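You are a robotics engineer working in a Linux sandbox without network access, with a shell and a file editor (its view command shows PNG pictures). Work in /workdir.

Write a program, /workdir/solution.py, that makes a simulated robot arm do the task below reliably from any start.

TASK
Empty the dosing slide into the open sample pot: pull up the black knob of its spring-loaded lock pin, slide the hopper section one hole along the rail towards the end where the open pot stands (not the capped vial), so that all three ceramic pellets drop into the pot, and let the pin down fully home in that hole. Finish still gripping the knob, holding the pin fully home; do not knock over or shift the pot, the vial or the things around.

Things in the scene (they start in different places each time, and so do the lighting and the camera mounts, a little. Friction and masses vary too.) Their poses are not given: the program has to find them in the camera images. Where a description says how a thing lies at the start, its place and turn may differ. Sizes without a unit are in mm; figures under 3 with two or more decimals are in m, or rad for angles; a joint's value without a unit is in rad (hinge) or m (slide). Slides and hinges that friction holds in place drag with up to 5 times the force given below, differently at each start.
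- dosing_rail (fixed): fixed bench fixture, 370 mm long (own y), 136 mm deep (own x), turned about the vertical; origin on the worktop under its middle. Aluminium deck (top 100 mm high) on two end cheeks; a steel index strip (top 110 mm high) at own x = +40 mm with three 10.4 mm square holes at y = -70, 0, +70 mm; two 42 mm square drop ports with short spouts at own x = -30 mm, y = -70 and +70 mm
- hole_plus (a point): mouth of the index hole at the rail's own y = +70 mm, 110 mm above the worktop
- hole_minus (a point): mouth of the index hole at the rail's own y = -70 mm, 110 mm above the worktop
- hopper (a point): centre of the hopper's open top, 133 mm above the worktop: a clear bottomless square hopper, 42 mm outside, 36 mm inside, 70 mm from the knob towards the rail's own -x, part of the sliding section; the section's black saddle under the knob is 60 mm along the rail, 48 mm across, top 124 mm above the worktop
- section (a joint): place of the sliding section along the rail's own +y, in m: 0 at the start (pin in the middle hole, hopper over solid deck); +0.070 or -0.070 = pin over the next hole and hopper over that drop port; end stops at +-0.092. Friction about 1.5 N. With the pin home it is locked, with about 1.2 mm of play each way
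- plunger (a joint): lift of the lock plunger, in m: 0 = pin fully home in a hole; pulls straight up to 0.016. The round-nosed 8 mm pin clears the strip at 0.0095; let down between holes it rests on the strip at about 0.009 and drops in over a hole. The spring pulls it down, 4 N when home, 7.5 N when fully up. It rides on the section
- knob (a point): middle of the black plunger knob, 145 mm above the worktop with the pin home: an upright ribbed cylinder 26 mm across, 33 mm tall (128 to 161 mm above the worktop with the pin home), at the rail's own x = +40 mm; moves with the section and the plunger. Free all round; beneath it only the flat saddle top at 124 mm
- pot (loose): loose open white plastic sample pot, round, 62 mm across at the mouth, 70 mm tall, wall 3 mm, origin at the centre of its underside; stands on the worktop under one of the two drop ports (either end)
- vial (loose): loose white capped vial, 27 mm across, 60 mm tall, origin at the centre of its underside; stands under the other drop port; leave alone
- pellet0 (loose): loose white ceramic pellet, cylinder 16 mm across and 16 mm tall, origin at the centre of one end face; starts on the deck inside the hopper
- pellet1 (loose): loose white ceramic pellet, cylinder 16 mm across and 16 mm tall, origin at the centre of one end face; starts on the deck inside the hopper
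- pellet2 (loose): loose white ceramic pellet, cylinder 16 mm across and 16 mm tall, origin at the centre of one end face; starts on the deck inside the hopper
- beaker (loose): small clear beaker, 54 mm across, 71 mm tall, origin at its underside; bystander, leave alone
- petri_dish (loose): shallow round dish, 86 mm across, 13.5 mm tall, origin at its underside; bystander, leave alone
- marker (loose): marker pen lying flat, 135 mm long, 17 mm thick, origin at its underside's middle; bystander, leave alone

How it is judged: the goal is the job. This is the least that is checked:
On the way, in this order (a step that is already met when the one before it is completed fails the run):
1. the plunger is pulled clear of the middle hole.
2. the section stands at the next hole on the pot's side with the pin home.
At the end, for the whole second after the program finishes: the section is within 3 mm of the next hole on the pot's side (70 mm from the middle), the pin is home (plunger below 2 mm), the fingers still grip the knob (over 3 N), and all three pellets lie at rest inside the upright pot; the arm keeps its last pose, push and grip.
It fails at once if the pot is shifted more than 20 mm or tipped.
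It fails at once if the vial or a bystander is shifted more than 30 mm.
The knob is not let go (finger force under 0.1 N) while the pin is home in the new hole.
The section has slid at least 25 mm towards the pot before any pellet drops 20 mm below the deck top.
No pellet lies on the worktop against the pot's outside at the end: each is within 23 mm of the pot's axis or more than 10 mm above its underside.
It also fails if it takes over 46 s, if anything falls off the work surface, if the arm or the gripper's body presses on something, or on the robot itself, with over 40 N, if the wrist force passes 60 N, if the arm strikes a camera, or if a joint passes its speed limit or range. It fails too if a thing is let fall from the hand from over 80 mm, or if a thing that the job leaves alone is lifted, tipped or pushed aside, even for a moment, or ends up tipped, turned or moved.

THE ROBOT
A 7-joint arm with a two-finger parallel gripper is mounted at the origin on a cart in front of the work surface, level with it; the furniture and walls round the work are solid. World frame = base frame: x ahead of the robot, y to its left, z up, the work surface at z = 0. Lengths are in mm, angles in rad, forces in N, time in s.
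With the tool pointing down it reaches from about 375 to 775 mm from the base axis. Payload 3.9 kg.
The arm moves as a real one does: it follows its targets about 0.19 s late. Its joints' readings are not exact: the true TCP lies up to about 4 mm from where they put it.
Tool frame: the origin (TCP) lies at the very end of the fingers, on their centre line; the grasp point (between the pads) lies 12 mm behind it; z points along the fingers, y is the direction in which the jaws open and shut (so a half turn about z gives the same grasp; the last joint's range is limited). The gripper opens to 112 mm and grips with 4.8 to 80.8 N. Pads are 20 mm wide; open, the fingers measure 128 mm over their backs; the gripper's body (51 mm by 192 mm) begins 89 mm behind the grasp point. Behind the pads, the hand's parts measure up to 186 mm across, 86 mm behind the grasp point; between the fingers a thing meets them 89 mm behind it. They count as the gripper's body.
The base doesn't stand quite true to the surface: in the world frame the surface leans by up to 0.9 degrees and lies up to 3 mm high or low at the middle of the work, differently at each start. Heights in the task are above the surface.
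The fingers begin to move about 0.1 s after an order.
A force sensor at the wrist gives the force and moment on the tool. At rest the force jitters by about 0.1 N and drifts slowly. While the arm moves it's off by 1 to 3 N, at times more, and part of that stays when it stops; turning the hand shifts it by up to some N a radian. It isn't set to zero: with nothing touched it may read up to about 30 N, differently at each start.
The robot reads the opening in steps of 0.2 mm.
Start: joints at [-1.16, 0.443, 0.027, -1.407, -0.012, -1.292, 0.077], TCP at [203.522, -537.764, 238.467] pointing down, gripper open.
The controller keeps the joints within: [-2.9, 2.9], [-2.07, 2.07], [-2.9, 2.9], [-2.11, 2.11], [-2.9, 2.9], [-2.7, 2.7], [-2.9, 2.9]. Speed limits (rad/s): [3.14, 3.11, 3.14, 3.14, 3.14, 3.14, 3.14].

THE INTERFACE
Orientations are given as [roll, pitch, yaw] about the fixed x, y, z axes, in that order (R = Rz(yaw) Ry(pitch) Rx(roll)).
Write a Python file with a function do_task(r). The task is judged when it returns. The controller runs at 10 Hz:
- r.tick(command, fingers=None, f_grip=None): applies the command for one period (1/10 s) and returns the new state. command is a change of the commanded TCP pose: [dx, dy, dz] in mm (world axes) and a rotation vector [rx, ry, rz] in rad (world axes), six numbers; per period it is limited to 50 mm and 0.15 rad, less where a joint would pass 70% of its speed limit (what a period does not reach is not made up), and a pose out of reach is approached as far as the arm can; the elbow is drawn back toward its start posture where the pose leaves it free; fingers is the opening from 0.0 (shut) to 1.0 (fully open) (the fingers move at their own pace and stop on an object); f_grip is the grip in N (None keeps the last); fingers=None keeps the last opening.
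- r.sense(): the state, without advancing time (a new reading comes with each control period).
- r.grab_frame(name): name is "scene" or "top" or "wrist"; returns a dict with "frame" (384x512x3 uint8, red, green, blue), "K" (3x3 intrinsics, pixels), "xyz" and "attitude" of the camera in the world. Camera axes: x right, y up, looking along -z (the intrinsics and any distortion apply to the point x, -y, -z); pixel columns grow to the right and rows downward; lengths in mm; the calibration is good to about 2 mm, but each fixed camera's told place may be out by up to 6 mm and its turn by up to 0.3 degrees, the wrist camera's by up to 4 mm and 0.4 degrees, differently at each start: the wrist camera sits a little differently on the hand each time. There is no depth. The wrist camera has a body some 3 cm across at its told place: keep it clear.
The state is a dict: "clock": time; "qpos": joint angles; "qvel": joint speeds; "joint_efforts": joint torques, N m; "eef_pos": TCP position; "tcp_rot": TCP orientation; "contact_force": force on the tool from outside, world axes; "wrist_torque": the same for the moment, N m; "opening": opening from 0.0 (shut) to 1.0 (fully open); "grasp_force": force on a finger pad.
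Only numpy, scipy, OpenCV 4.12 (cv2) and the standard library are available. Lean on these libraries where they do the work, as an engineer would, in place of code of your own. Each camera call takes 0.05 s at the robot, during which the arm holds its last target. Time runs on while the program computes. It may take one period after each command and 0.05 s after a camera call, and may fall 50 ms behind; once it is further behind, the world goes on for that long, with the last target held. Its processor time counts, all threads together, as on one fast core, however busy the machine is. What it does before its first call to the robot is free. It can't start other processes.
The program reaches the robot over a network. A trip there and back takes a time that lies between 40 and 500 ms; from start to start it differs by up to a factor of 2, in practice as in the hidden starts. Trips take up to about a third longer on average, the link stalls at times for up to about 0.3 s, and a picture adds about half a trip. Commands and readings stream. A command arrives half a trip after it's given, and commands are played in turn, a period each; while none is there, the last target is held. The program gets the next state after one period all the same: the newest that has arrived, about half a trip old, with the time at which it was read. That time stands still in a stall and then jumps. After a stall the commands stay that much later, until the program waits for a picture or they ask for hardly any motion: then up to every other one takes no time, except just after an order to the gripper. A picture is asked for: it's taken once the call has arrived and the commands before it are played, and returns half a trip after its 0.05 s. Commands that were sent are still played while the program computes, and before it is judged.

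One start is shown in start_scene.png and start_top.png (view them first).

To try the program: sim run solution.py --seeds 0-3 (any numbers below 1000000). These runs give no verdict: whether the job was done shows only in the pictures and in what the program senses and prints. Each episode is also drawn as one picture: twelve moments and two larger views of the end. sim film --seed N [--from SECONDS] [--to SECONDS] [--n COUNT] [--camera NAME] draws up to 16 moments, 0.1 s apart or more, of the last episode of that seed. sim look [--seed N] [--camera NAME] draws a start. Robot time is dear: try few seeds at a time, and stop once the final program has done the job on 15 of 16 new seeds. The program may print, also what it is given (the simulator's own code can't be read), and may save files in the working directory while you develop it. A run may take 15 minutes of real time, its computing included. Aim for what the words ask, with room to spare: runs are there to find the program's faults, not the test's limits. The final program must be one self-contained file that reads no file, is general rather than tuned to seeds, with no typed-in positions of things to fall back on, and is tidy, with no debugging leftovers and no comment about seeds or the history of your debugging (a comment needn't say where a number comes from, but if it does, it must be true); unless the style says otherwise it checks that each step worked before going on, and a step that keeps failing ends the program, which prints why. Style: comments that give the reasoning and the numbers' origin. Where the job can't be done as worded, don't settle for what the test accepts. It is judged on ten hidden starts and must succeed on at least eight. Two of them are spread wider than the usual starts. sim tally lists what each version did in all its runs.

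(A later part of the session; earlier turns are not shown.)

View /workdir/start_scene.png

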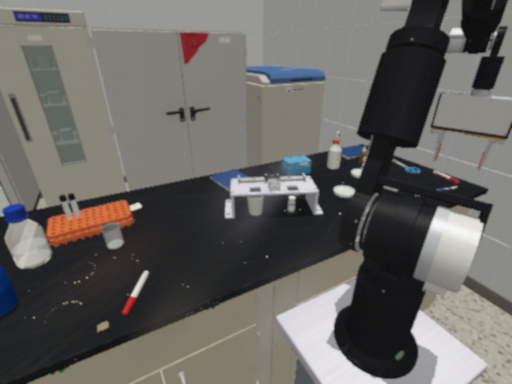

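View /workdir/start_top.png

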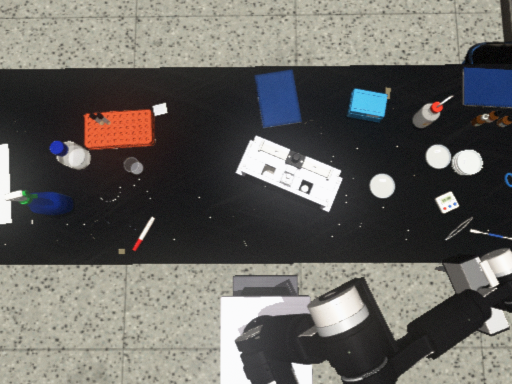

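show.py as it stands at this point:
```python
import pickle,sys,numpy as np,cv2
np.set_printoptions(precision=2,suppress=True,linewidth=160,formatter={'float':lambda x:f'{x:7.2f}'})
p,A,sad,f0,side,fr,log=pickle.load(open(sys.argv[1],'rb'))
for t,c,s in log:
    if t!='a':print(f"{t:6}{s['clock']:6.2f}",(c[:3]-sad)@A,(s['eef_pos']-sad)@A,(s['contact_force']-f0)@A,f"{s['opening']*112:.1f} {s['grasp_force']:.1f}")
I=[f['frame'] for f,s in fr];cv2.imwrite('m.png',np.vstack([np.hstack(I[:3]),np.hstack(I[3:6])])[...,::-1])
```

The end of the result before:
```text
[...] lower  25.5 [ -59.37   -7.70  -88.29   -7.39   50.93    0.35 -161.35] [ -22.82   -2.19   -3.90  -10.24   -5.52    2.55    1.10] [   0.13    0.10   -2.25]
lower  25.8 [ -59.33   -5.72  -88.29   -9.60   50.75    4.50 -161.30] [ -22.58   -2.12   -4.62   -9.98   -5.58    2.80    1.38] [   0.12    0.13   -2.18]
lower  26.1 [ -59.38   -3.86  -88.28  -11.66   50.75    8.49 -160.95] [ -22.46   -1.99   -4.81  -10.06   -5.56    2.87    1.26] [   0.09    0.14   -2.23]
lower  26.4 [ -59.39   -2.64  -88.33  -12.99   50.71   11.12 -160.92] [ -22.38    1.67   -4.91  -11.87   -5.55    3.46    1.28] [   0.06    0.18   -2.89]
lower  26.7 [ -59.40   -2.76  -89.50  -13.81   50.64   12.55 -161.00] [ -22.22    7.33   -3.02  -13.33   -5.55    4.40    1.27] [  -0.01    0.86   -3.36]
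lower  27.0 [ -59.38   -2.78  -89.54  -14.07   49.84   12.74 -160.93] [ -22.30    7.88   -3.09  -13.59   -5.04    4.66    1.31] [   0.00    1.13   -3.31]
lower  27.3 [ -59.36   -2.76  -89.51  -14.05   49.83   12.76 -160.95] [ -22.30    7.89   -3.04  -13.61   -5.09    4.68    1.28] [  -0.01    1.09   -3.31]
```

```bash
cd /workdir; cat > solution.py <<'E'
"""Empty the dosing slide into the open sample pot.

The top camera finds the rail roughly.  One wrist picture from above it then gives
the knob's place, the rail's direction and the pot's side.  The hand grips the knob
with its jaws across the rail, lifts it, moves it one hole along and presses it home.

Units are mm, rad, N and s.  Dimensions are the task's unless marked as measured.
"""
import cv2
import numpy as np
from scipy.spatial.transform import Rotation

# The fixture, in the rail's own frame.  The deck's 320 mm length (the task's 370 mm
# takes in the feet) and its 2 mm offset in x were measured in wrist pictures.
DECK_TOP = 100.0
DECK = np.array([[x, y, DECK_TOP] for x, y in ((70, 160), (70, -160), (-66, -160), (-66, 160))])
SADDLE = np.array([[x, y, 124.0] for x, y in ((64, 30), (64, -30), (16, -30), (16, 30))])
PORT_X = -30.0
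PITCH = 70.0

# The hand.  The open pads' corners nearest the wrist camera are in the tool frame:
# y is half the full opening, x and z were measured in wrist pictures.
FULL_OPENING = 112.0
PAD_CORNERS = np.array([[9.0, -56.0, -3.0], [9.0, 56.0, -3.0]])

# With the TCP here (rail frame) the wrist camera, 71 mm off the tool's axis, is over
# the saddle, and the whole deck is in its picture, clear of the fingers.
SURVEY = np.array([-30.0, 0.0, 280.0])
# Fingertip heights over the saddle, above which the knob spans 4 to 37 mm.
HOVER_HEIGHT = 60.0
GRIP_HEIGHT = 13.0    # 24 mm of the knob between the fingers, tips above the hopper's rim
KNOB_DIAMETER = 26.0
APPROACH_GAP = 50.0   # 12 mm clear of the knob on each side, and well short of the hopper

SOFT_GRIP = 10.0      # closing off-centre pushes the knob sideways with only about this
FIRM_GRIP = 45.0      # four times the worst load: 7.5 N of spring with 7.5 N of drag
LIFT = 12.75          # midway between clearing the strip (9.5) and the top stop (16)
LIFT_MIN = 11.5
PRESS = 4.0           # push on a seated pin; the sensor may be 3 N out after moving
HOME_TOLERANCE = 2.5  # a 0.9 degree lean makes 1.1 over a pitch; a perched pin is 5 to 9 up
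JAM_FORCE = 22.0      # three times the worst drag
FORCE_LIMIT = 38.0    # under the 40 N and 60 N that fail the job
DEADLINE = 44.0       # of the 46 s allowed


class Failure(Exception):
    """A step did not work; the message says why."""


def retry(step, variants):
    """Run step(variant) for each variant in turn until one works."""
    for variant in variants[:-1]:
        try:
            return step(variant)
        except Failure as failure:
            print(f"trying again: {failure}")
    return step(variants[-1])


class Abort(Exception):
    """Going on would be unsafe or too late, so nothing is tried again."""


class Frame:
    """A rigid pose in the world."""

    def __init__(self, pos, rot):
        self.pos = np.asarray(pos, float)
        self.rot = rot
        self.yaw = rot.as_euler("xyz")[2]

    def world(self, points):
        return points @ self.rot.as_matrix().T + self.pos


# ---------------------------------------------------------------------------- vision

class View:
    """A picture with its camera, in OpenCV's axes (x right, y down, z ahead)."""

    def __init__(self, shot, shift=0.0):
        self.rgb = shot["frame"]
        # The least channel is high only on white and grey, not on coloured clutter.
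        self.white = self.rgb.min(axis=2).astype(np.float32)
        self.K = np.asarray(shot["K"], float)
        self.pos = np.asarray(shot["xyz"], float) + shift
        self.rot = Rotation.from_euler("xyz", shot["attitude"]) * Rotation.from_euler("x", np.pi)

    def project(self, points):
        pixels = (points - self.pos) @ self.rot.as_matrix() @ self.K.T
        return pixels[..., :2] / pixels[..., 2:]

    def rays(self, pixels):
        """World directions through the pixels, scaled to unit depth."""
        return self.rot.apply(np.c_[pixels, np.ones(len(pixels))] @ np.linalg.inv(self.K).T)

    def sample(self, pixels):
        return cv2.remap(self.white, pixels.astype(np.float32), None, cv2.INTER_LINEAR)


def level_grid(xs, ys, z):
    return np.stack(np.meshgrid(xs, ys, [z], indexing="ij"), axis=-1)[:, :, 0]


def find_rail(top):
    """Rough rail pose: match a bright deck with a black saddle against a plan view."""
    cell, half = 4.0, 50  # a cell is about a top-camera pixel; the template is 400 mm square
    xs, ys = np.arange(100, 1050, cell), np.arange(-850, 850, cell)  # the reach, and a margin
    plan = top.sample(top.project(level_grid(xs, ys, DECK_TOP)))
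    offsets = np.mgrid[-half:half + 1, -half:half + 1].transpose(1, 2, 0) * cell

    def inside(points, box):
        return ((points >= box[2, :2]) & (points <= box[0, :2])).all(axis=-1)

    matches = []
    for yaw in np.radians(np.arange(-180, 180, 4)):
        own = offsets @ Rotation.from_euler("z", yaw).as_matrix()[:2, :2]
        template = (inside(own, DECK) & ~inside(own, SADDLE)).astype(np.float32)
        scores = cv2.matchTemplate(plan, template, cv2.TM_CCOEFF_NORMED)
        _, score, _, (col, row) = cv2.minMaxLoc(scores)
        matches.append((score, xs[row + half], ys[col + half], yaw))
    score, x, y, yaw = max(matches)
    if score < 0.65:  # the rail was measured to score about 0.9
        raise Failure(f"no rail in the top picture (best match {score:.2f})")
    return Frame([x, y, 0], Rotation.from_euler("z", yaw))


def mount_error(view, hand):
    """How far the wrist camera is from its told place, in the tool frame.

    The open orange pads are a target fixed to the hand: their spacing in the picture
    gives their depth, and with that their midpoint gives the camera's place.
    """
    red, green = view.rgb[..., 0].astype(float), view.rgb[..., 1]
    orange = (red > 50) & (green < 0.6 * red)
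    corners = hand.world(PAD_CORNERS)
    seen = []
    for (u, v), inward in zip(view.project(corners).astype(int), (1, -1)):
        window = np.s_[v - 20:v + 60, u - 35:u + 35]  # the mount's error is under 11 pixels
        mask = np.zeros(orange.shape, np.uint8)
        mask[window] = orange[window]
        count, labels, stats, _ = cv2.connectedComponentsWithStats(mask)
        if count < 2 or stats[1:, cv2.CC_STAT_HEIGHT].max() < 30:
            raise Failure("a finger pad is not in the wrist picture")
        rows, cols = np.nonzero(labels == 1 + stats[1:, cv2.CC_STAT_HEIGHT].argmax())
        # The corner is rounded, so take the pad's inner edge from just below it.
        inner = np.mean([(inward * cols[rows == rows.min() + k]).max() for k in range(3, 15)])
        seen.append([inward * (inner + 0.5), rows.min() - 0.5])
    rays = view.rays(np.array(seen))
    depth = FULL_OPENING / np.linalg.norm(rays[0] - rays[1])
    error = hand.rot.inv().apply(corners.mean(axis=0) - depth * rays.mean(axis=0) - view.pos)
    if np.abs(error).max() > 8:  # twice what the mount can be out by
        raise Failure(f"the finger pads give an impossible camera mount {error.round(1)}")
    return error


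def snap_outline(view, corners, reach, polarity):
    """Move a quadrilateral onto edges within reach pixels (polarity +1: bright inside)."""
    # The wide pass uses log brightness, in which the outline outweighs a shadow's edge;
    # the narrow pass uses plain brightness, which does not bias the edge to the dark side.
    for span, tone, cut in ((reach, lambda p: np.log(p + 20), 0.9), (3, lambda p: p, 0.3)):
        offsets = np.arange(-span, span + 0.1, 0.5)
        lines = []
        for a, b in zip(corners, np.roll(corners, -1, axis=0)):
            normal = np.array([a[1] - b[1], b[0] - a[0]])
            normal *= np.sign(normal @ (a - corners.mean(axis=0))) / np.linalg.norm(normal)
            stations = np.linspace(a, b, 70)[8:-8]
            profiles = tone(view.sample(stations[:, None] + offsets[:, None] * normal))
            drop = polarity * (profiles[:, :-2] - profiles[:, 2:])
            weights = np.maximum(drop - cut * drop.max(axis=1, keepdims=True), 1e-9)
            edge = stations + np.outer(weights @ offsets[1:-1] / weights.sum(axis=1), normal)
            line = cv2.fitLine(edge.astype(np.float32), cv2.DIST_WELSCH, 0.7, 0.01, 0.01)
            dx, dy, x, y = line.ravel().astype(float)
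            lines.append(np.cross([x, y, 1], [x + dx, y + dy, 1]))
        crossings = np.cross(np.roll(lines, 1, axis=0), lines)
        corners = crossings[:, :2] / crossings[:, 2:]
    return corners


def measure_rail(view, guess):
    """The rail's pose and the centre of the saddle's top, from a survey picture."""
    # 30 pixels are 28 mm here, twice what the top camera's calibration can be out by.
    pixels = snap_outline(view, view.project(guess.world(DECK)), 30, 1)
    _, rvec, tvec = cv2.solvePnP(DECK, pixels, view.K, None, flags=cv2.SOLVEPNP_SQPNP)
    rvec, tvec = cv2.solvePnPRefineLM(DECK, pixels, view.K, None, rvec, tvec)
    rail = Frame(view.pos + view.rot.apply(tvec.ravel()),
                 view.rot * Rotation.from_rotvec(rvec.ravel()))
    misfit = np.abs(view.project(rail.world(DECK)) - pixels).max()
    # The worktop's height and lean and the arm's error together stay under 15 mm.
    if not (misfit < 1.5 and abs(rail.pos[2]) < 15):
        raise Failure(f"the deck's outline does not fit ({misfit:.1f} px, z {rail.pos[2]:.0f} mm)")

    # The camera is right over the saddle, so its own outline places the knob best.
    expected = rail.world(SADDLE)
    rays = view.rays(snap_outline(view, view.project(expected), 6, -1))
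    saddle = view.pos + rays * ((expected[:, 2] - view.pos[2]) / rays[:, 2])[:, None]
    if not np.abs(saddle - expected).max() < 4:
        raise Failure("the saddle is not seen at the middle hole")
    return rail, saddle.mean(axis=0)


def pot_evidence(view, rail):
    """Log of how much lighter the +y port is than the -y port, in their darkest fifths.

    The white pot fills the view down its port; the thin vial leaves black worktop showing.
    """
    span = np.linspace(-16, 16, 17)  # 5 mm inside the port's edges
    ports = [rail.world(level_grid(span + PORT_X, span + y, DECK_TOP)) for y in (PITCH, -PITCH)]
    plus, minus = (np.percentile(view.sample(view.project(port)), 20) + 1 for port in ports)
    return np.log(plus / minus)


# ---------------------------------------------------------------------------- motion

class Arm:
    """Keeps the commanded pose, of which the controller only takes changes."""

    def __init__(self, robot):
        self.robot = robot
        self.state = robot.sense()
        self.target, self.yaw = self.hand.pos, self.hand.yaw
        self.bias = np.array(self.state["contact_force"])
        self.fresh = True

    @property
    def hand(self):
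        return Frame(self.state["eef_pos"], Rotation.from_euler("xyz", self.state["tcp_rot"]))

    @property
    def force(self):
        return self.state["contact_force"] - self.bias

    def tick(self, shift=(0, 0, 0), turn=0.0, **gripper):
        before = self.state["clock"]
        self.state = self.robot.tick([*shift, 0, 0, turn], **gripper)
        self.fresh = self.state["clock"] > before  # false while the link stalls
        self.target = self.target + shift
        self.yaw += turn
        if np.linalg.norm(self.force) > FORCE_LIMIT:
            raise Abort(f"too much force on the hand: {self.force.round()} N")
        if self.state["clock"] > DEADLINE:
            raise Abort("out of time")

    def wait(self, ticks, **gripper):
        for _ in range(ticks):
            self.tick(**gripper)

    def tare(self):
        readings = []
        for _ in range(3):
            self.tick()
            readings.append(self.state["contact_force"])
        self.bias = np.mean(readings, axis=0)

    def glide(self, goal, yaw, pace=22.0, **gripper):
        """Move in free air, swinging round the base, at pace mm a period on average."""
        def polar(pos, heading):
            return np.array([np.hypot(*pos[:2]), np.arctan2(pos[1], pos[0]), pos[2], heading])

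        for _ in range(2):
            start, end = polar(self.target, self.yaw), polar(goal, yaw)
            # Easing peaks at 1.5 times the mean rate: inside 50 mm and 0.15 rad a period.
            ticks = max(4, np.linalg.norm(goal - self.target) / pace, abs(yaw - self.yaw) / 0.09)
            for u in np.linspace(0, 1, int(np.ceil(ticks)) + 1)[1:]:
                radius, bearing, z, heading = start + (end - start) * u * u * (3 - 2 * u)
                pos = np.array([radius * np.cos(bearing), radius * np.sin(bearing), z])
                self.tick(pos - self.target, heading - self.yaw, **gripper)
            self.wait(6)  # the reading was measured to trail the command by 0.45 s
            for _ in range(10):
                if np.linalg.norm(self.hand.pos - goal) < 3 and abs(self.hand.yaw - yaw) < 0.02:
                    return
                self.tick()
            # The controller cut some period short and does not make that up.
            self.target, self.yaw = self.hand.pos, self.hand.yaw
        raise Failure(f"the arm does not reach {goal.round()}")


class Knob:
    """The gripped knob, moved in axes across the rail, towards the pot, and up.

    Under more than about 8 N of load the arm was measured to stop up to 7 mm short of
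    its target, held by joint friction, and to make that up once the load eases.  So the
    knob is steered by the measured TCP, whatever lead the target needs for that, and the
    lead is taken out again before the pin goes down.
    """

    GAIN = 0.07   # per period: a loop with 4.5 periods of lag overshoots above 1 / (4.5 e)
    YIELD = 0.02  # mm per period and N: about the same loop gain on the arm's 5 N/mm

    def __init__(self, arm, rail_yaw, side):
        self.arm = arm
        self.axes = Rotation.from_euler("z", rail_yaw).as_matrix() * [1, side, 1]
        self.home = arm.hand.pos

    @property
    def pos(self):
        return (self.arm.hand.pos - self.home) @ self.axes

    @property
    def force(self):
        return self.arm.force @ self.axes

    def give_way(self, axis, threshold):
        """A step with the force along an axis, for the part of it above the threshold."""
        force = self.force[axis]
        return self.YIELD * (force - np.clip(force, -threshold, threshold))

    def steer(self, axis, goal, limit):
        """A step towards the goal; never so small that taking up the lead drags on."""
        error = goal - self.pos[axis]
        if abs(error) < 0.4:
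            return 0.0
        return np.sign(error) * np.clip(self.GAIN * abs(error), 0.1, limit)

    def step(self, along, up):
        """One period's motion.  Across the rail the hand follows wherever the rail leads."""
        shift = np.array([self.give_way(0, 2.0), along, up])
        self.arm.tick(self.axes @ shift * self.arm.fresh)  # never act twice on one reading
        if not holds_knob(self.arm):
            raise Abort("the knob slipped out of the fingers")

    def drop_lead(self):
        """Bring the target back to where the hand is."""
        lead = (self.arm.target - self.arm.hand.pos) @ self.axes * [0, 1, 1]
        for _ in range(5):
            self.arm.tick(self.axes @ -lead / 5)
        self.arm.wait(4)

    def lift(self, height):
        """Pull the pin clear of the strip."""
        for _ in range(60):
            if self.pos[2] > height - (LIFT - LIFT_MIN):
                return
            if self.force[2] < -JAM_FORCE:
                break
            self.step(0.0, self.steer(2, height, 1.0))
        self.drop_lead()
        raise Failure(f"the pin stops {self.pos[2]:.1f} mm up")

    def slide(self, place, height):
        """Carry the raised pin to place mm from the middle hole."""
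        self.lift(height)
        for _ in range(130):
            if abs(place - self.pos[1]) < 0.6:
                self.arm.wait(4)
                self.drop_lead()
                if abs(place - self.pos[1]) < 1.0:  # inside the hole's 1.2 mm of play
                    return
            if abs(self.force[1]) > JAM_FORCE:
                break
            # At 15 mm/s the pellets tip in one after another, with little sideways speed.
            self.step(self.steer(1, place, 1.5), self.steer(2, height, 0.6))
        self.drop_lead()
        raise Failure(f"the section stops at {self.pos[1]:.1f} mm")

    def seat(self, place):
        """Let the pin down at place until it bears on something, which must be its seat."""
        for _ in range(90):
            if self.force[2] > PRESS:
                break
            # Once the pin is in the hole, any force above the worst drag is the hole's wall.
            along = self.steer(1, place, 0.3) if self.pos[2] > 8 else self.give_way(1, 8.0)
            self.step(along, -0.6 if self.pos[2] > 4 else -0.3)
        self.arm.wait(6)
        if self.force[2] < PRESS / 2 or abs(self.pos[2]) > HOME_TOLERANCE:
            raise Failure(f"the pin is not home: {self.pos[2]:.1f} mm up, {self.force[2]:.0f} N")


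def holds_knob(arm):
    gap = arm.state["opening"] * FULL_OPENING
    return abs(gap - KNOB_DIAMETER) < 4 and arm.state["grasp_force"] > SOFT_GRIP / 2


# ---------------------------------------------------------------------------- the job

def look_from_start(arm):
    """Rough rail pose, the top camera's word on the pot's side, and the camera mount."""
    top = View(arm.robot.grab_frame("top"))
    mount = mount_error(View(arm.robot.grab_frame("wrist")), arm.hand)
    rail = find_rail(top)
    return rail, pot_evidence(top, rail), mount


def survey(arm, guess, top_evidence, mount, rise):
    """Rail pose, saddle centre and the pot's side (+1 or -1 in the rail's own y)."""
    arm.glide(guess.world(SURVEY + [0, 0, rise]), guess.yaw, fingers=1.0)
    view = View(arm.robot.grab_frame("wrist"), arm.hand.rot.apply(mount))
    rail, saddle = measure_rail(view, guess)
    evidence = top_evidence + pot_evidence(view, rail)
    if abs(evidence) < np.log(2):
        raise Failure("the two ports look alike, so the pot's side is unknown")
    side = int(np.sign(evidence))
    print(f"saddle at {saddle.round(1)}, rail turned {np.degrees(rail.yaw):.1f} deg, "
          f"pot at own y {side * PITCH:+.0f} (evidence {abs(evidence):.1f})")
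    return rail, saddle, side


def grip_knob(arm, rail, saddle, height):
    """Grip with the jaws across the rail, so that closing does not move the section."""
    # Of the two quarter turns, take the one that keeps the last joint nearer mid-range.
    yaw = rail.yaw + np.copysign(np.pi / 2, np.arctan2(saddle[1], saddle[0]) - rail.yaw)
    arm.glide(saddle + [0, 0, HOVER_HEIGHT], yaw, fingers=APPROACH_GAP / FULL_OPENING)
    arm.glide(saddle + [0, 0, height], yaw, pace=3.5)
    arm.wait(5)  # the arm hunts by a millimetre or two after stopping
    arm.tare()
    arm.wait(8, fingers=0.0, f_grip=SOFT_GRIP)
    arm.wait(4, f_grip=FIRM_GRIP)
    if not holds_knob(arm):
        gap = arm.state["opening"] * FULL_OPENING
        arm.wait(6, fingers=APPROACH_GAP / FULL_OPENING)
        raise Failure(f"the fingers closed to {gap:.0f} mm, not on the knob")


def empty_slide(arm):
    sighting = retry(lambda _: look_from_start(arm), range(3))
    # From higher up, the shadows and whatever lies behind the deck's edges look different.
    rail, saddle, side = retry(lambda rise: survey(arm, *sighting, rise), (0, 30, 60))
    retry(lambda height: grip_knob(arm, rail, saddle, height), (GRIP_HEIGHT, GRIP_HEIGHT - 4))
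    knob = Knob(arm, rail.yaw, side)

    def index(place):
        # A pin that still catches in the hole needs more lift.
        retry(lambda height: knob.slide(place, height), (LIFT, LIFT + 2))
        knob.seat(place)

    # The hole takes the pin over 2.4 mm, so a miss is searched for in steps of that.
    retry(index, (PITCH, PITCH + 2.4, PITCH - 2.4))
    print(f"pin home {knob.pos[1]:.1f} mm along, {knob.pos[2]:+.1f} mm from its first height, "
          f"pressed with {knob.force[2]:.0f} N, gripped with {arm.state['grasp_force']:.0f} N")


def do_task(r):
    try:
        empty_slide(Arm(r))
    except (Failure, Abort) as reason:
        print(f"stopped: {reason}")
E
cat > mk.py <<'E'
import sys
src=open('solution.py').read()
extra=open(sys.argv[1]).read() if len(sys.argv)>1 else ''
open('dbg.py','w').write(src+'\n'+extra+'''
import pickle
_do=do_task
class P:
    def __init__(s,r): s.r=r;s.log=[];s.fr=[];s.c=np.zeros(3)
    def sense(s): return s.r.sense()
    def grab_frame(s,n):
        f=s.r.grab_frame(n);s.fr.append((n,f,s.r.sense()));return f
    def tick(s,c,**k):
        import sys
        st=s.r.tick(c,**k);s.c=s.c+c[:3];f=sys._getframe(2)
        while f.f_code.co_name in('wait','step'):f=f.f_back
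        s.log.append((f.f_code.co_name,s.c,st));return st
_K=Knob.__init__;KN=[]
def _i(s,*a): _K(s,*a);KN.append(s)
Knob.__init__=_i
def do_task(r):
    p=P(r);p0=r.sense()['eef_pos'];_do(p)
    for i in range(10):p.tick([0]*6)
    p.grab_frame('wrist');p.grab_frame('scene')
    k=KN[-1] if KN else None
    n='d/r_%d.pkl'%(abs(p.fr[0][1]['frame'].astype(int).sum())%100000);print(n)
    pickle.dump((p0,k and (k.axes,k.home,k.arm.bias),p.log,p.fr),open(n,'wb'))
''')
E
cat > plot.py <<'E'
import pickle,sys,numpy as np,cv2
rows=[]
for n in sys.argv[1:]:
    p0,(A,h,b),log,fr=pickle.load(open(n,'rb'))
    t=np.array([s['clock'] for _,_,s in log]);c=(np.array([c for _,c,_ in log])+p0-h)@A
    p=(np.array([s['eef_pos'] for *_,s in log])-h)@A;f=(np.array([s['contact_force'] for *_,s in log])-b)@A
    H=330;im=np.full((H,1300,3),255,'u1');X=(t-7)*50
    for v in range(-30,31,10): cv2.line(im,(0,H//2-v*5),(1300,H//2-v*5),(200,200,200) if v else (100,100,100))
    for k in range(1,len(log)):
        if log[k][0]!=log[k-1][0]: cv2.line(im,(int(X[k]),0),(int(X[k]),H),(220,220,220));cv2.putText(im,log[k][0][:5],(int(X[k]),12+12*(k%3)),0,.4,(0,0,0))
    def pl(y,col,w=1): cv2.polylines(im,[np.c_[X,H//2-np.clip(y,-40,40)*5].astype('i4')],False,col,w,cv2.LINE_AA)
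    pl(f[:,0],(0,0,255));pl(f[:,1],(0,160,0));pl(f[:,2],(255,0,0))
    pl(p[:,2],(0,0,0),2);pl(c[:,2],(120,120,120));pl(p[:,1]-70,(200,0,200),2);pl(c[:,1]-70,(230,150,230))
    w=[f for k,f,s in fr if k=='wrist'][-1]['frame'][...,::-1]
    rows.append(np.hstack([im,w[:H]]))
cv2.imwrite('m.png',np.vstack(rows))
E
python3 mk.py; sim run dbg.py --seeds 0-3 | tee o.txt; python3 plot.py $(grep -o 'd/r_.*pkl' o.txt)
```

View /workdir/m.png

```text
seed 0: ran (27.56 s, 0.16 s of it while the program computed)
  peaks (forces smoothed over 0.04 s; joint_speed as a share of its limit): {'wrist_N': 22.51, 'joint_speed': 0.39}
  printed:
    saddle at [ 574.9 -114.6  128.3], rail turned -24.0 deg, pot at own y +70 (evidence 3.4)
    pin home 70.0 mm along, +0.5 mm from its first height, pressed with 12 N, gripped with 45 N
    d/r_48694.pkl
seed 1: ran (31.39 s, 0.17 s of it while the program computed)
  peaks (forces smoothed over 0.04 s; joint_speed as a share of its limit): {'wrist_N': 17.69, 'joint_speed': 0.38}
  printed:
    saddle at [584.8 228.  125.2], rail turned 24.0 deg, pot at own y -70 (evidence 2.6)
    pin home 69.8 mm along, -1.0 mm from its first height, pressed with 15 N, gripped with 45 N
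    d/r_2770.pkl
seed 2: ran (28.57 s, 0.17 s of it while the program computed)
  peaks (forces smoothed over 0.04 s; joint_speed as a share of its limit): {'wrist_N': 14.66, 'joint_speed': 0.4}
  printed:
    saddle at [573.6 -83.8 124.7], rail turned -20.4 deg, pot at own y -70 (evidence 3.2)
    pin home 71.5 mm along, -0.8 mm from its first height, pressed with 12 N, gripped with 45 N
    d/r_42384.pkl
seed 3: ran (28.47 s, 0.17 s of it while the program computed)
  peaks (forces smoothed over 0.04 s; joint_speed as a share of its limit): {'wrist_N': 14.34, 'joint_speed': 0.39}
  printed:
    saddle at [583.   -3.6 124.7], rail turned 5.0 deg, pot at own y +70 (evidence 3.3)
    pin home 69.6 mm along, -1.3 mm from its first height, pressed with 13 N, gripped with 45 N
    d/r_21248.pkl
seed 0 drawn, picture: /workdir/pics/film_8_0.png
seed 1 drawn, picture: /workdir/pics/film_8_1.png
seed 2 drawn, picture: /workdir/pics/film_8_2.png
seed 3 drawn, picture: /workdir/pics/film_8_3.png
4 run
```

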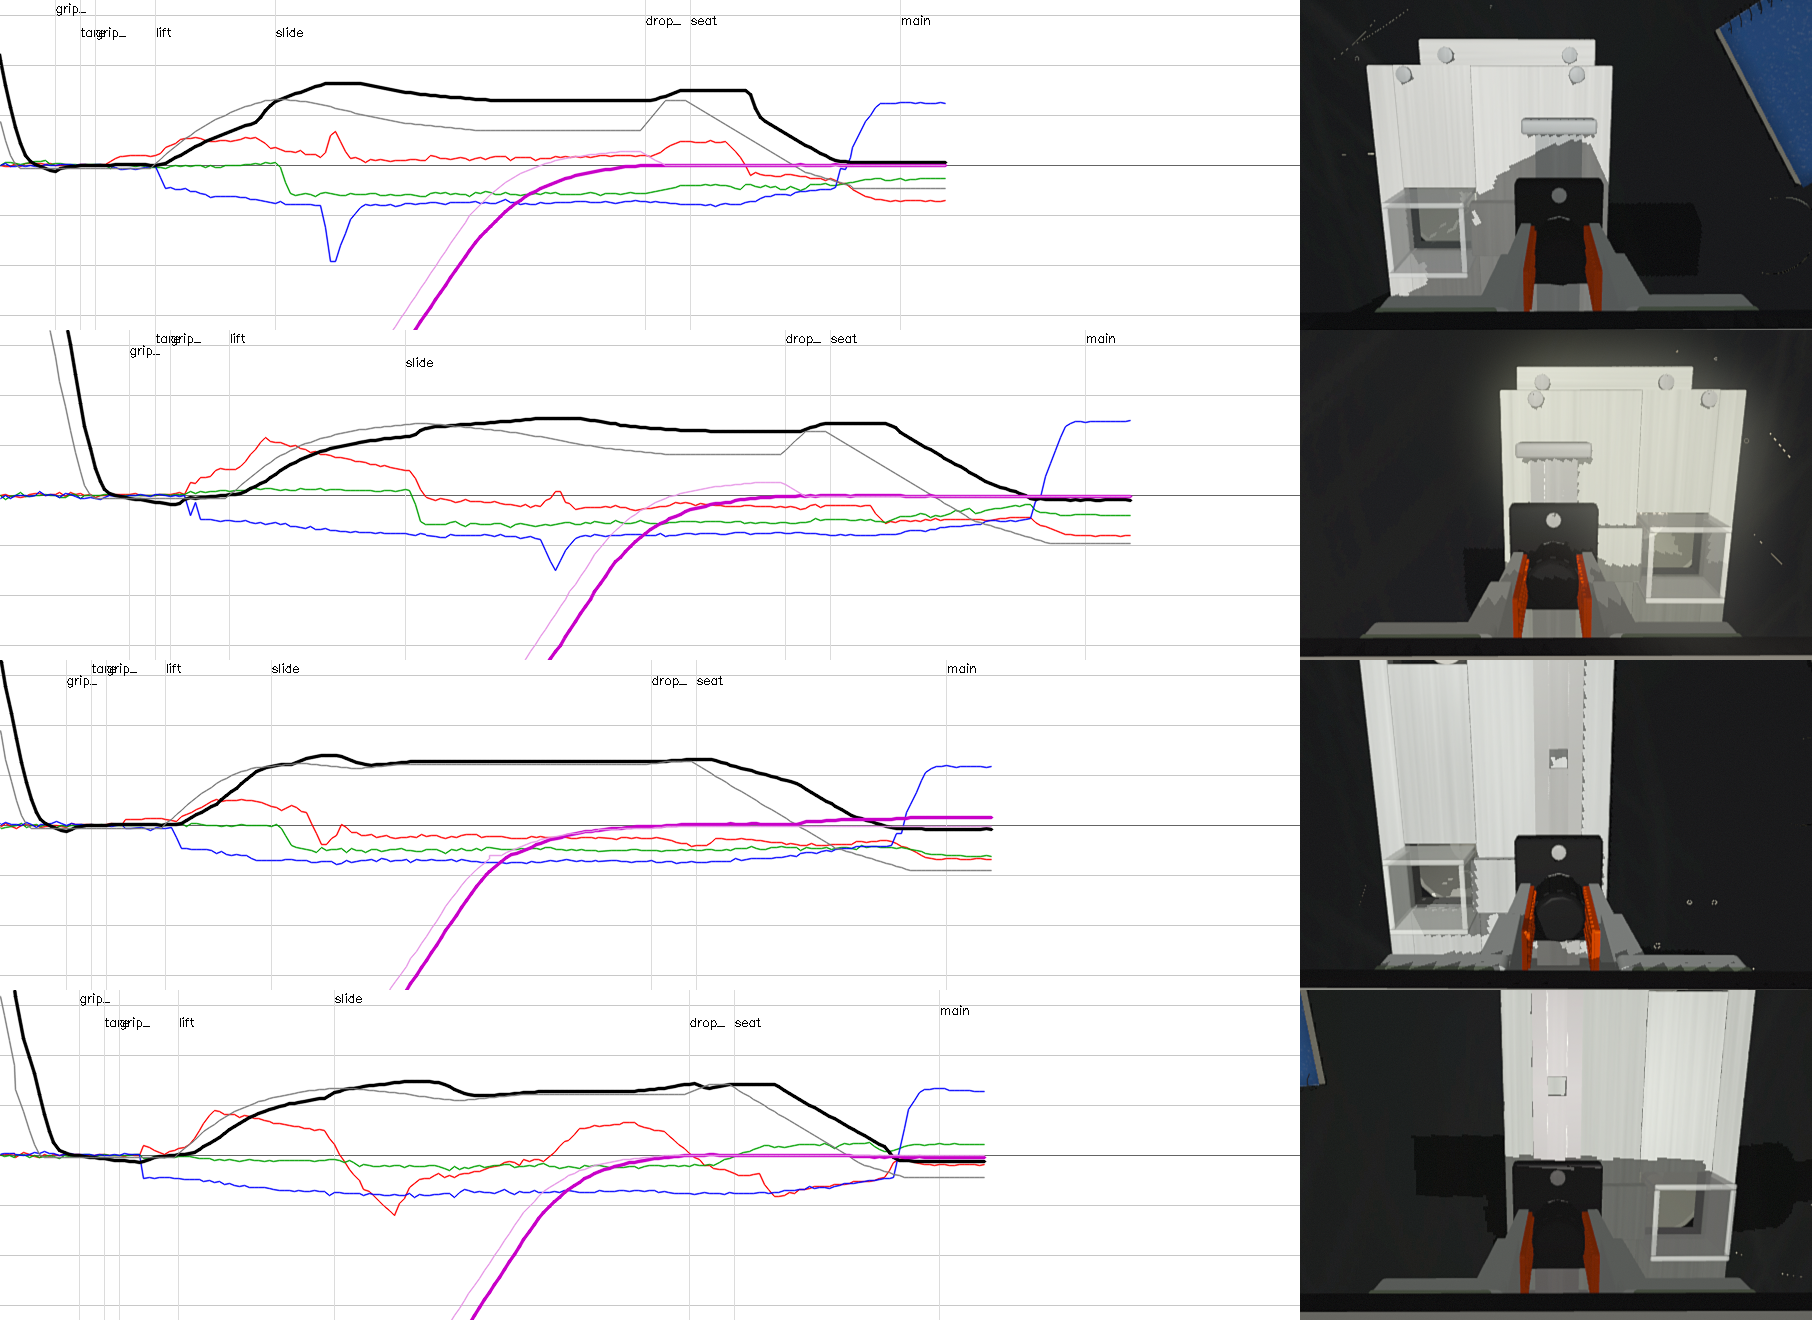

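View /workdir/pics/film_8_1.png

```bash
cd /workdir; sim film --seed 1 --from 16.5 --to 21 --n 16 --camera wrist; cat > ends.py <<'E'
import pickle,sys,numpy as np,cv2
import solution as S
T=[]
for n in sys.argv[1:]:
    p0,(A,h,b),log,fr=pickle.load(open(n,'rb'))
    c=h+A@[-70,70,-25];col=[]
    for nm,r in(('wrist',65),('scene',50)):
        v=S.View([f for k,f,s in fr if k==nm][-1]);u=v.project(c-[0,0,0 if nm=='wrist' else 50])
        col.append(cv2.resize(cv2.getRectSubPix(v.rgb,(2*r,2*r),tuple(map(float,u))),(400,400),interpolation=cv2.INTER_CUBIC))
    T.append(np.vstack(col))
cv2.imwrite('z.png',np.hstack(T)[...,::-1])
E
python3 ends.py $(grep -o 'd/r_.*pkl' o.txt)
```

View /workdir/z.png

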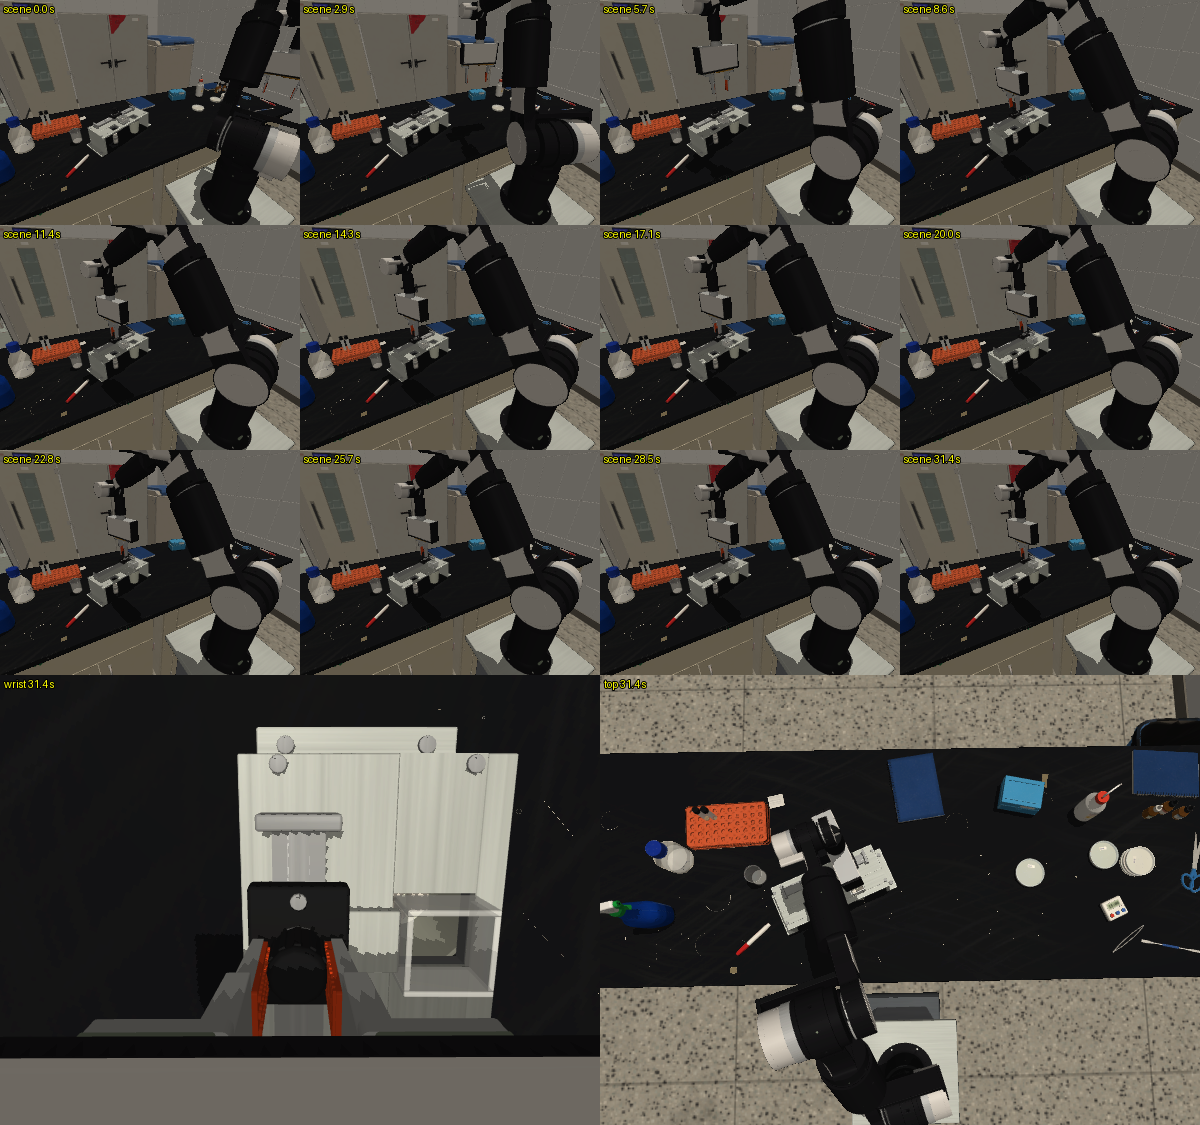

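```text
picture: /workdir/pics/part_0_1.png
```

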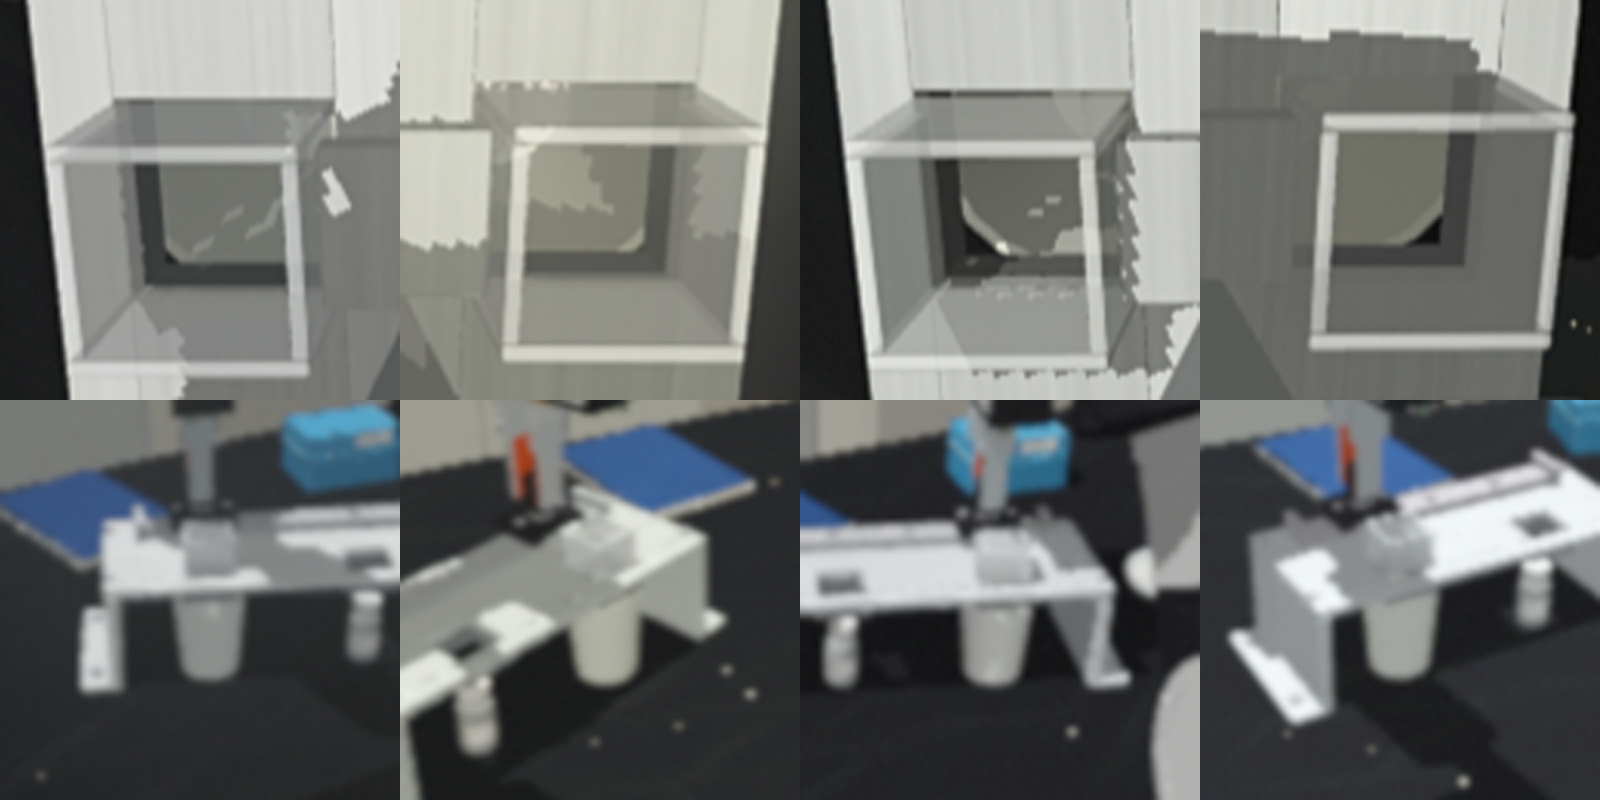

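View /workdir/pics/part_0_1.png

```bash
cd /workdir; cat > t3.py <<'E'
import pickle,sys,numpy as np,cv2,glob
import solution as S
from scipy.spatial.transform import Rotation as R
T=[]
for n in sys.argv[1:]:
    p0,(A,h,b),log,fr=pickle.load(open(n,'rb'))
    W=[(f,s) for k,f,s in fr if k=='wrist'];hand=lambda s:S.Frame(s['eef_pos'],R.from_euler('xyz',s['tcp_rot']))
    m=S.mount_error(S.View(W[0][0]),hand(W[0][1]))
    g=S.find_rail(S.View(fr[0][1]))
    rail,sad=S.measure_rail(S.View(W[1][0],hand(W[1][1]).rot.apply(m)),g)
    print(m.round(1),rail.rot.as_euler('xyz',degrees=True).round(2),(h-sad)@A)
    v=S.View(W[-1][0],hand(W[-1][1]).rot.apply(m))
    u=np.arange(-35,35,.2)
    P=S.level_grid(u-70,u+70,-24)@A.T+sad
    im=cv2.cvtColor(v.sample(v.project(P)).astype('u1'),cv2.COLOR_GRAY2BGR)
    cv2.rectangle(im,(70,70),(280,280),(0,0,255));T.append(im)
cv2.imwrite('z.png',np.hstack(T))
E
python3 t3.py $(grep -o 'd/r_.*pkl' o.txt)
```

View /workdir/z.png

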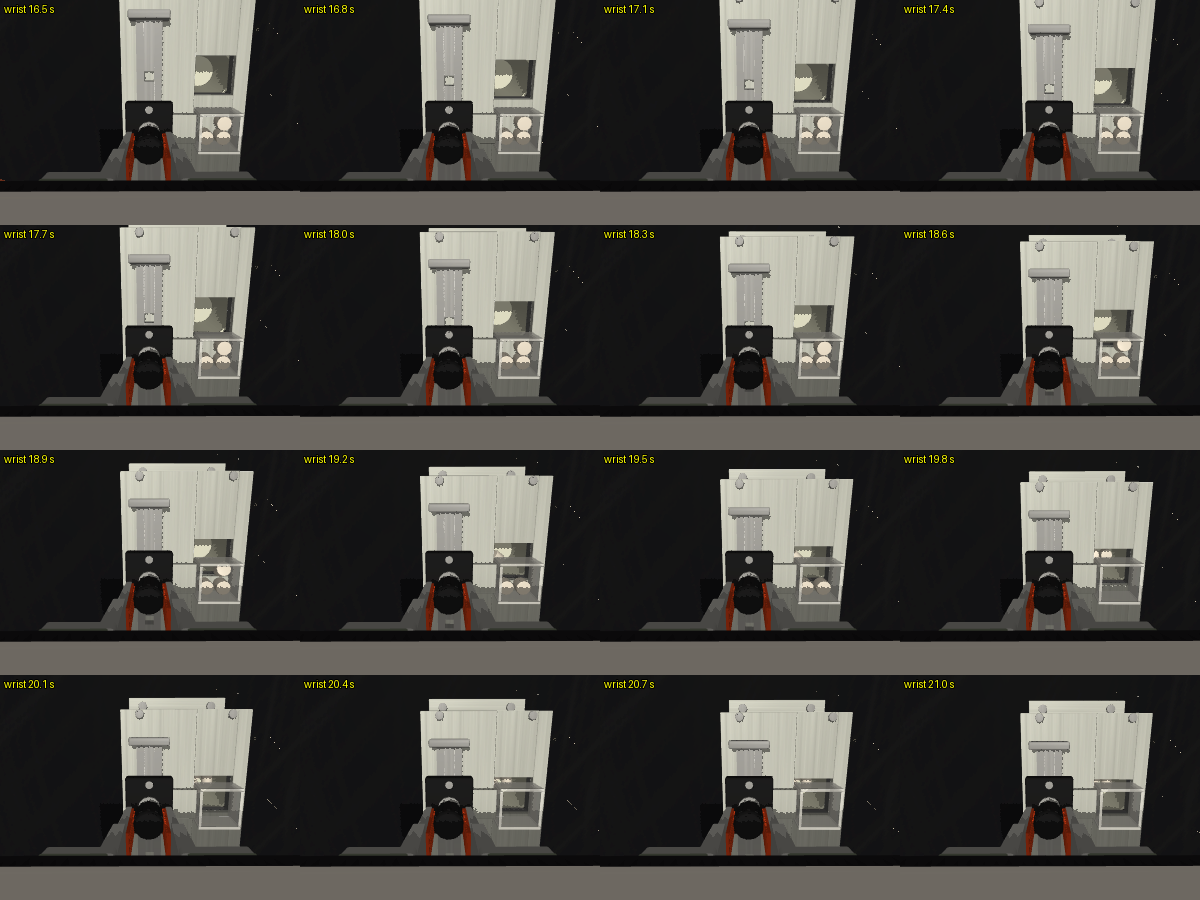

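```text
[ 2.5 -2.1  0.4] [  0.81   1.12 -23.97] [ 0.72431786 -0.16778256 13.65892438]
[1.8 1.5 0. ] [ 0.48  1.48 24.04] [ 0.97272799  0.33982888 13.78700245]
[ 2.9 -1.9 -0.9] [  0.65   0.96 -20.42] [ 0.48567774  0.23580486 13.58789412]
[ 0.  -1.2  1.3] [0.45 0.15 5.04] [ 0.49195559 -0.30547824 13.56851551]
```

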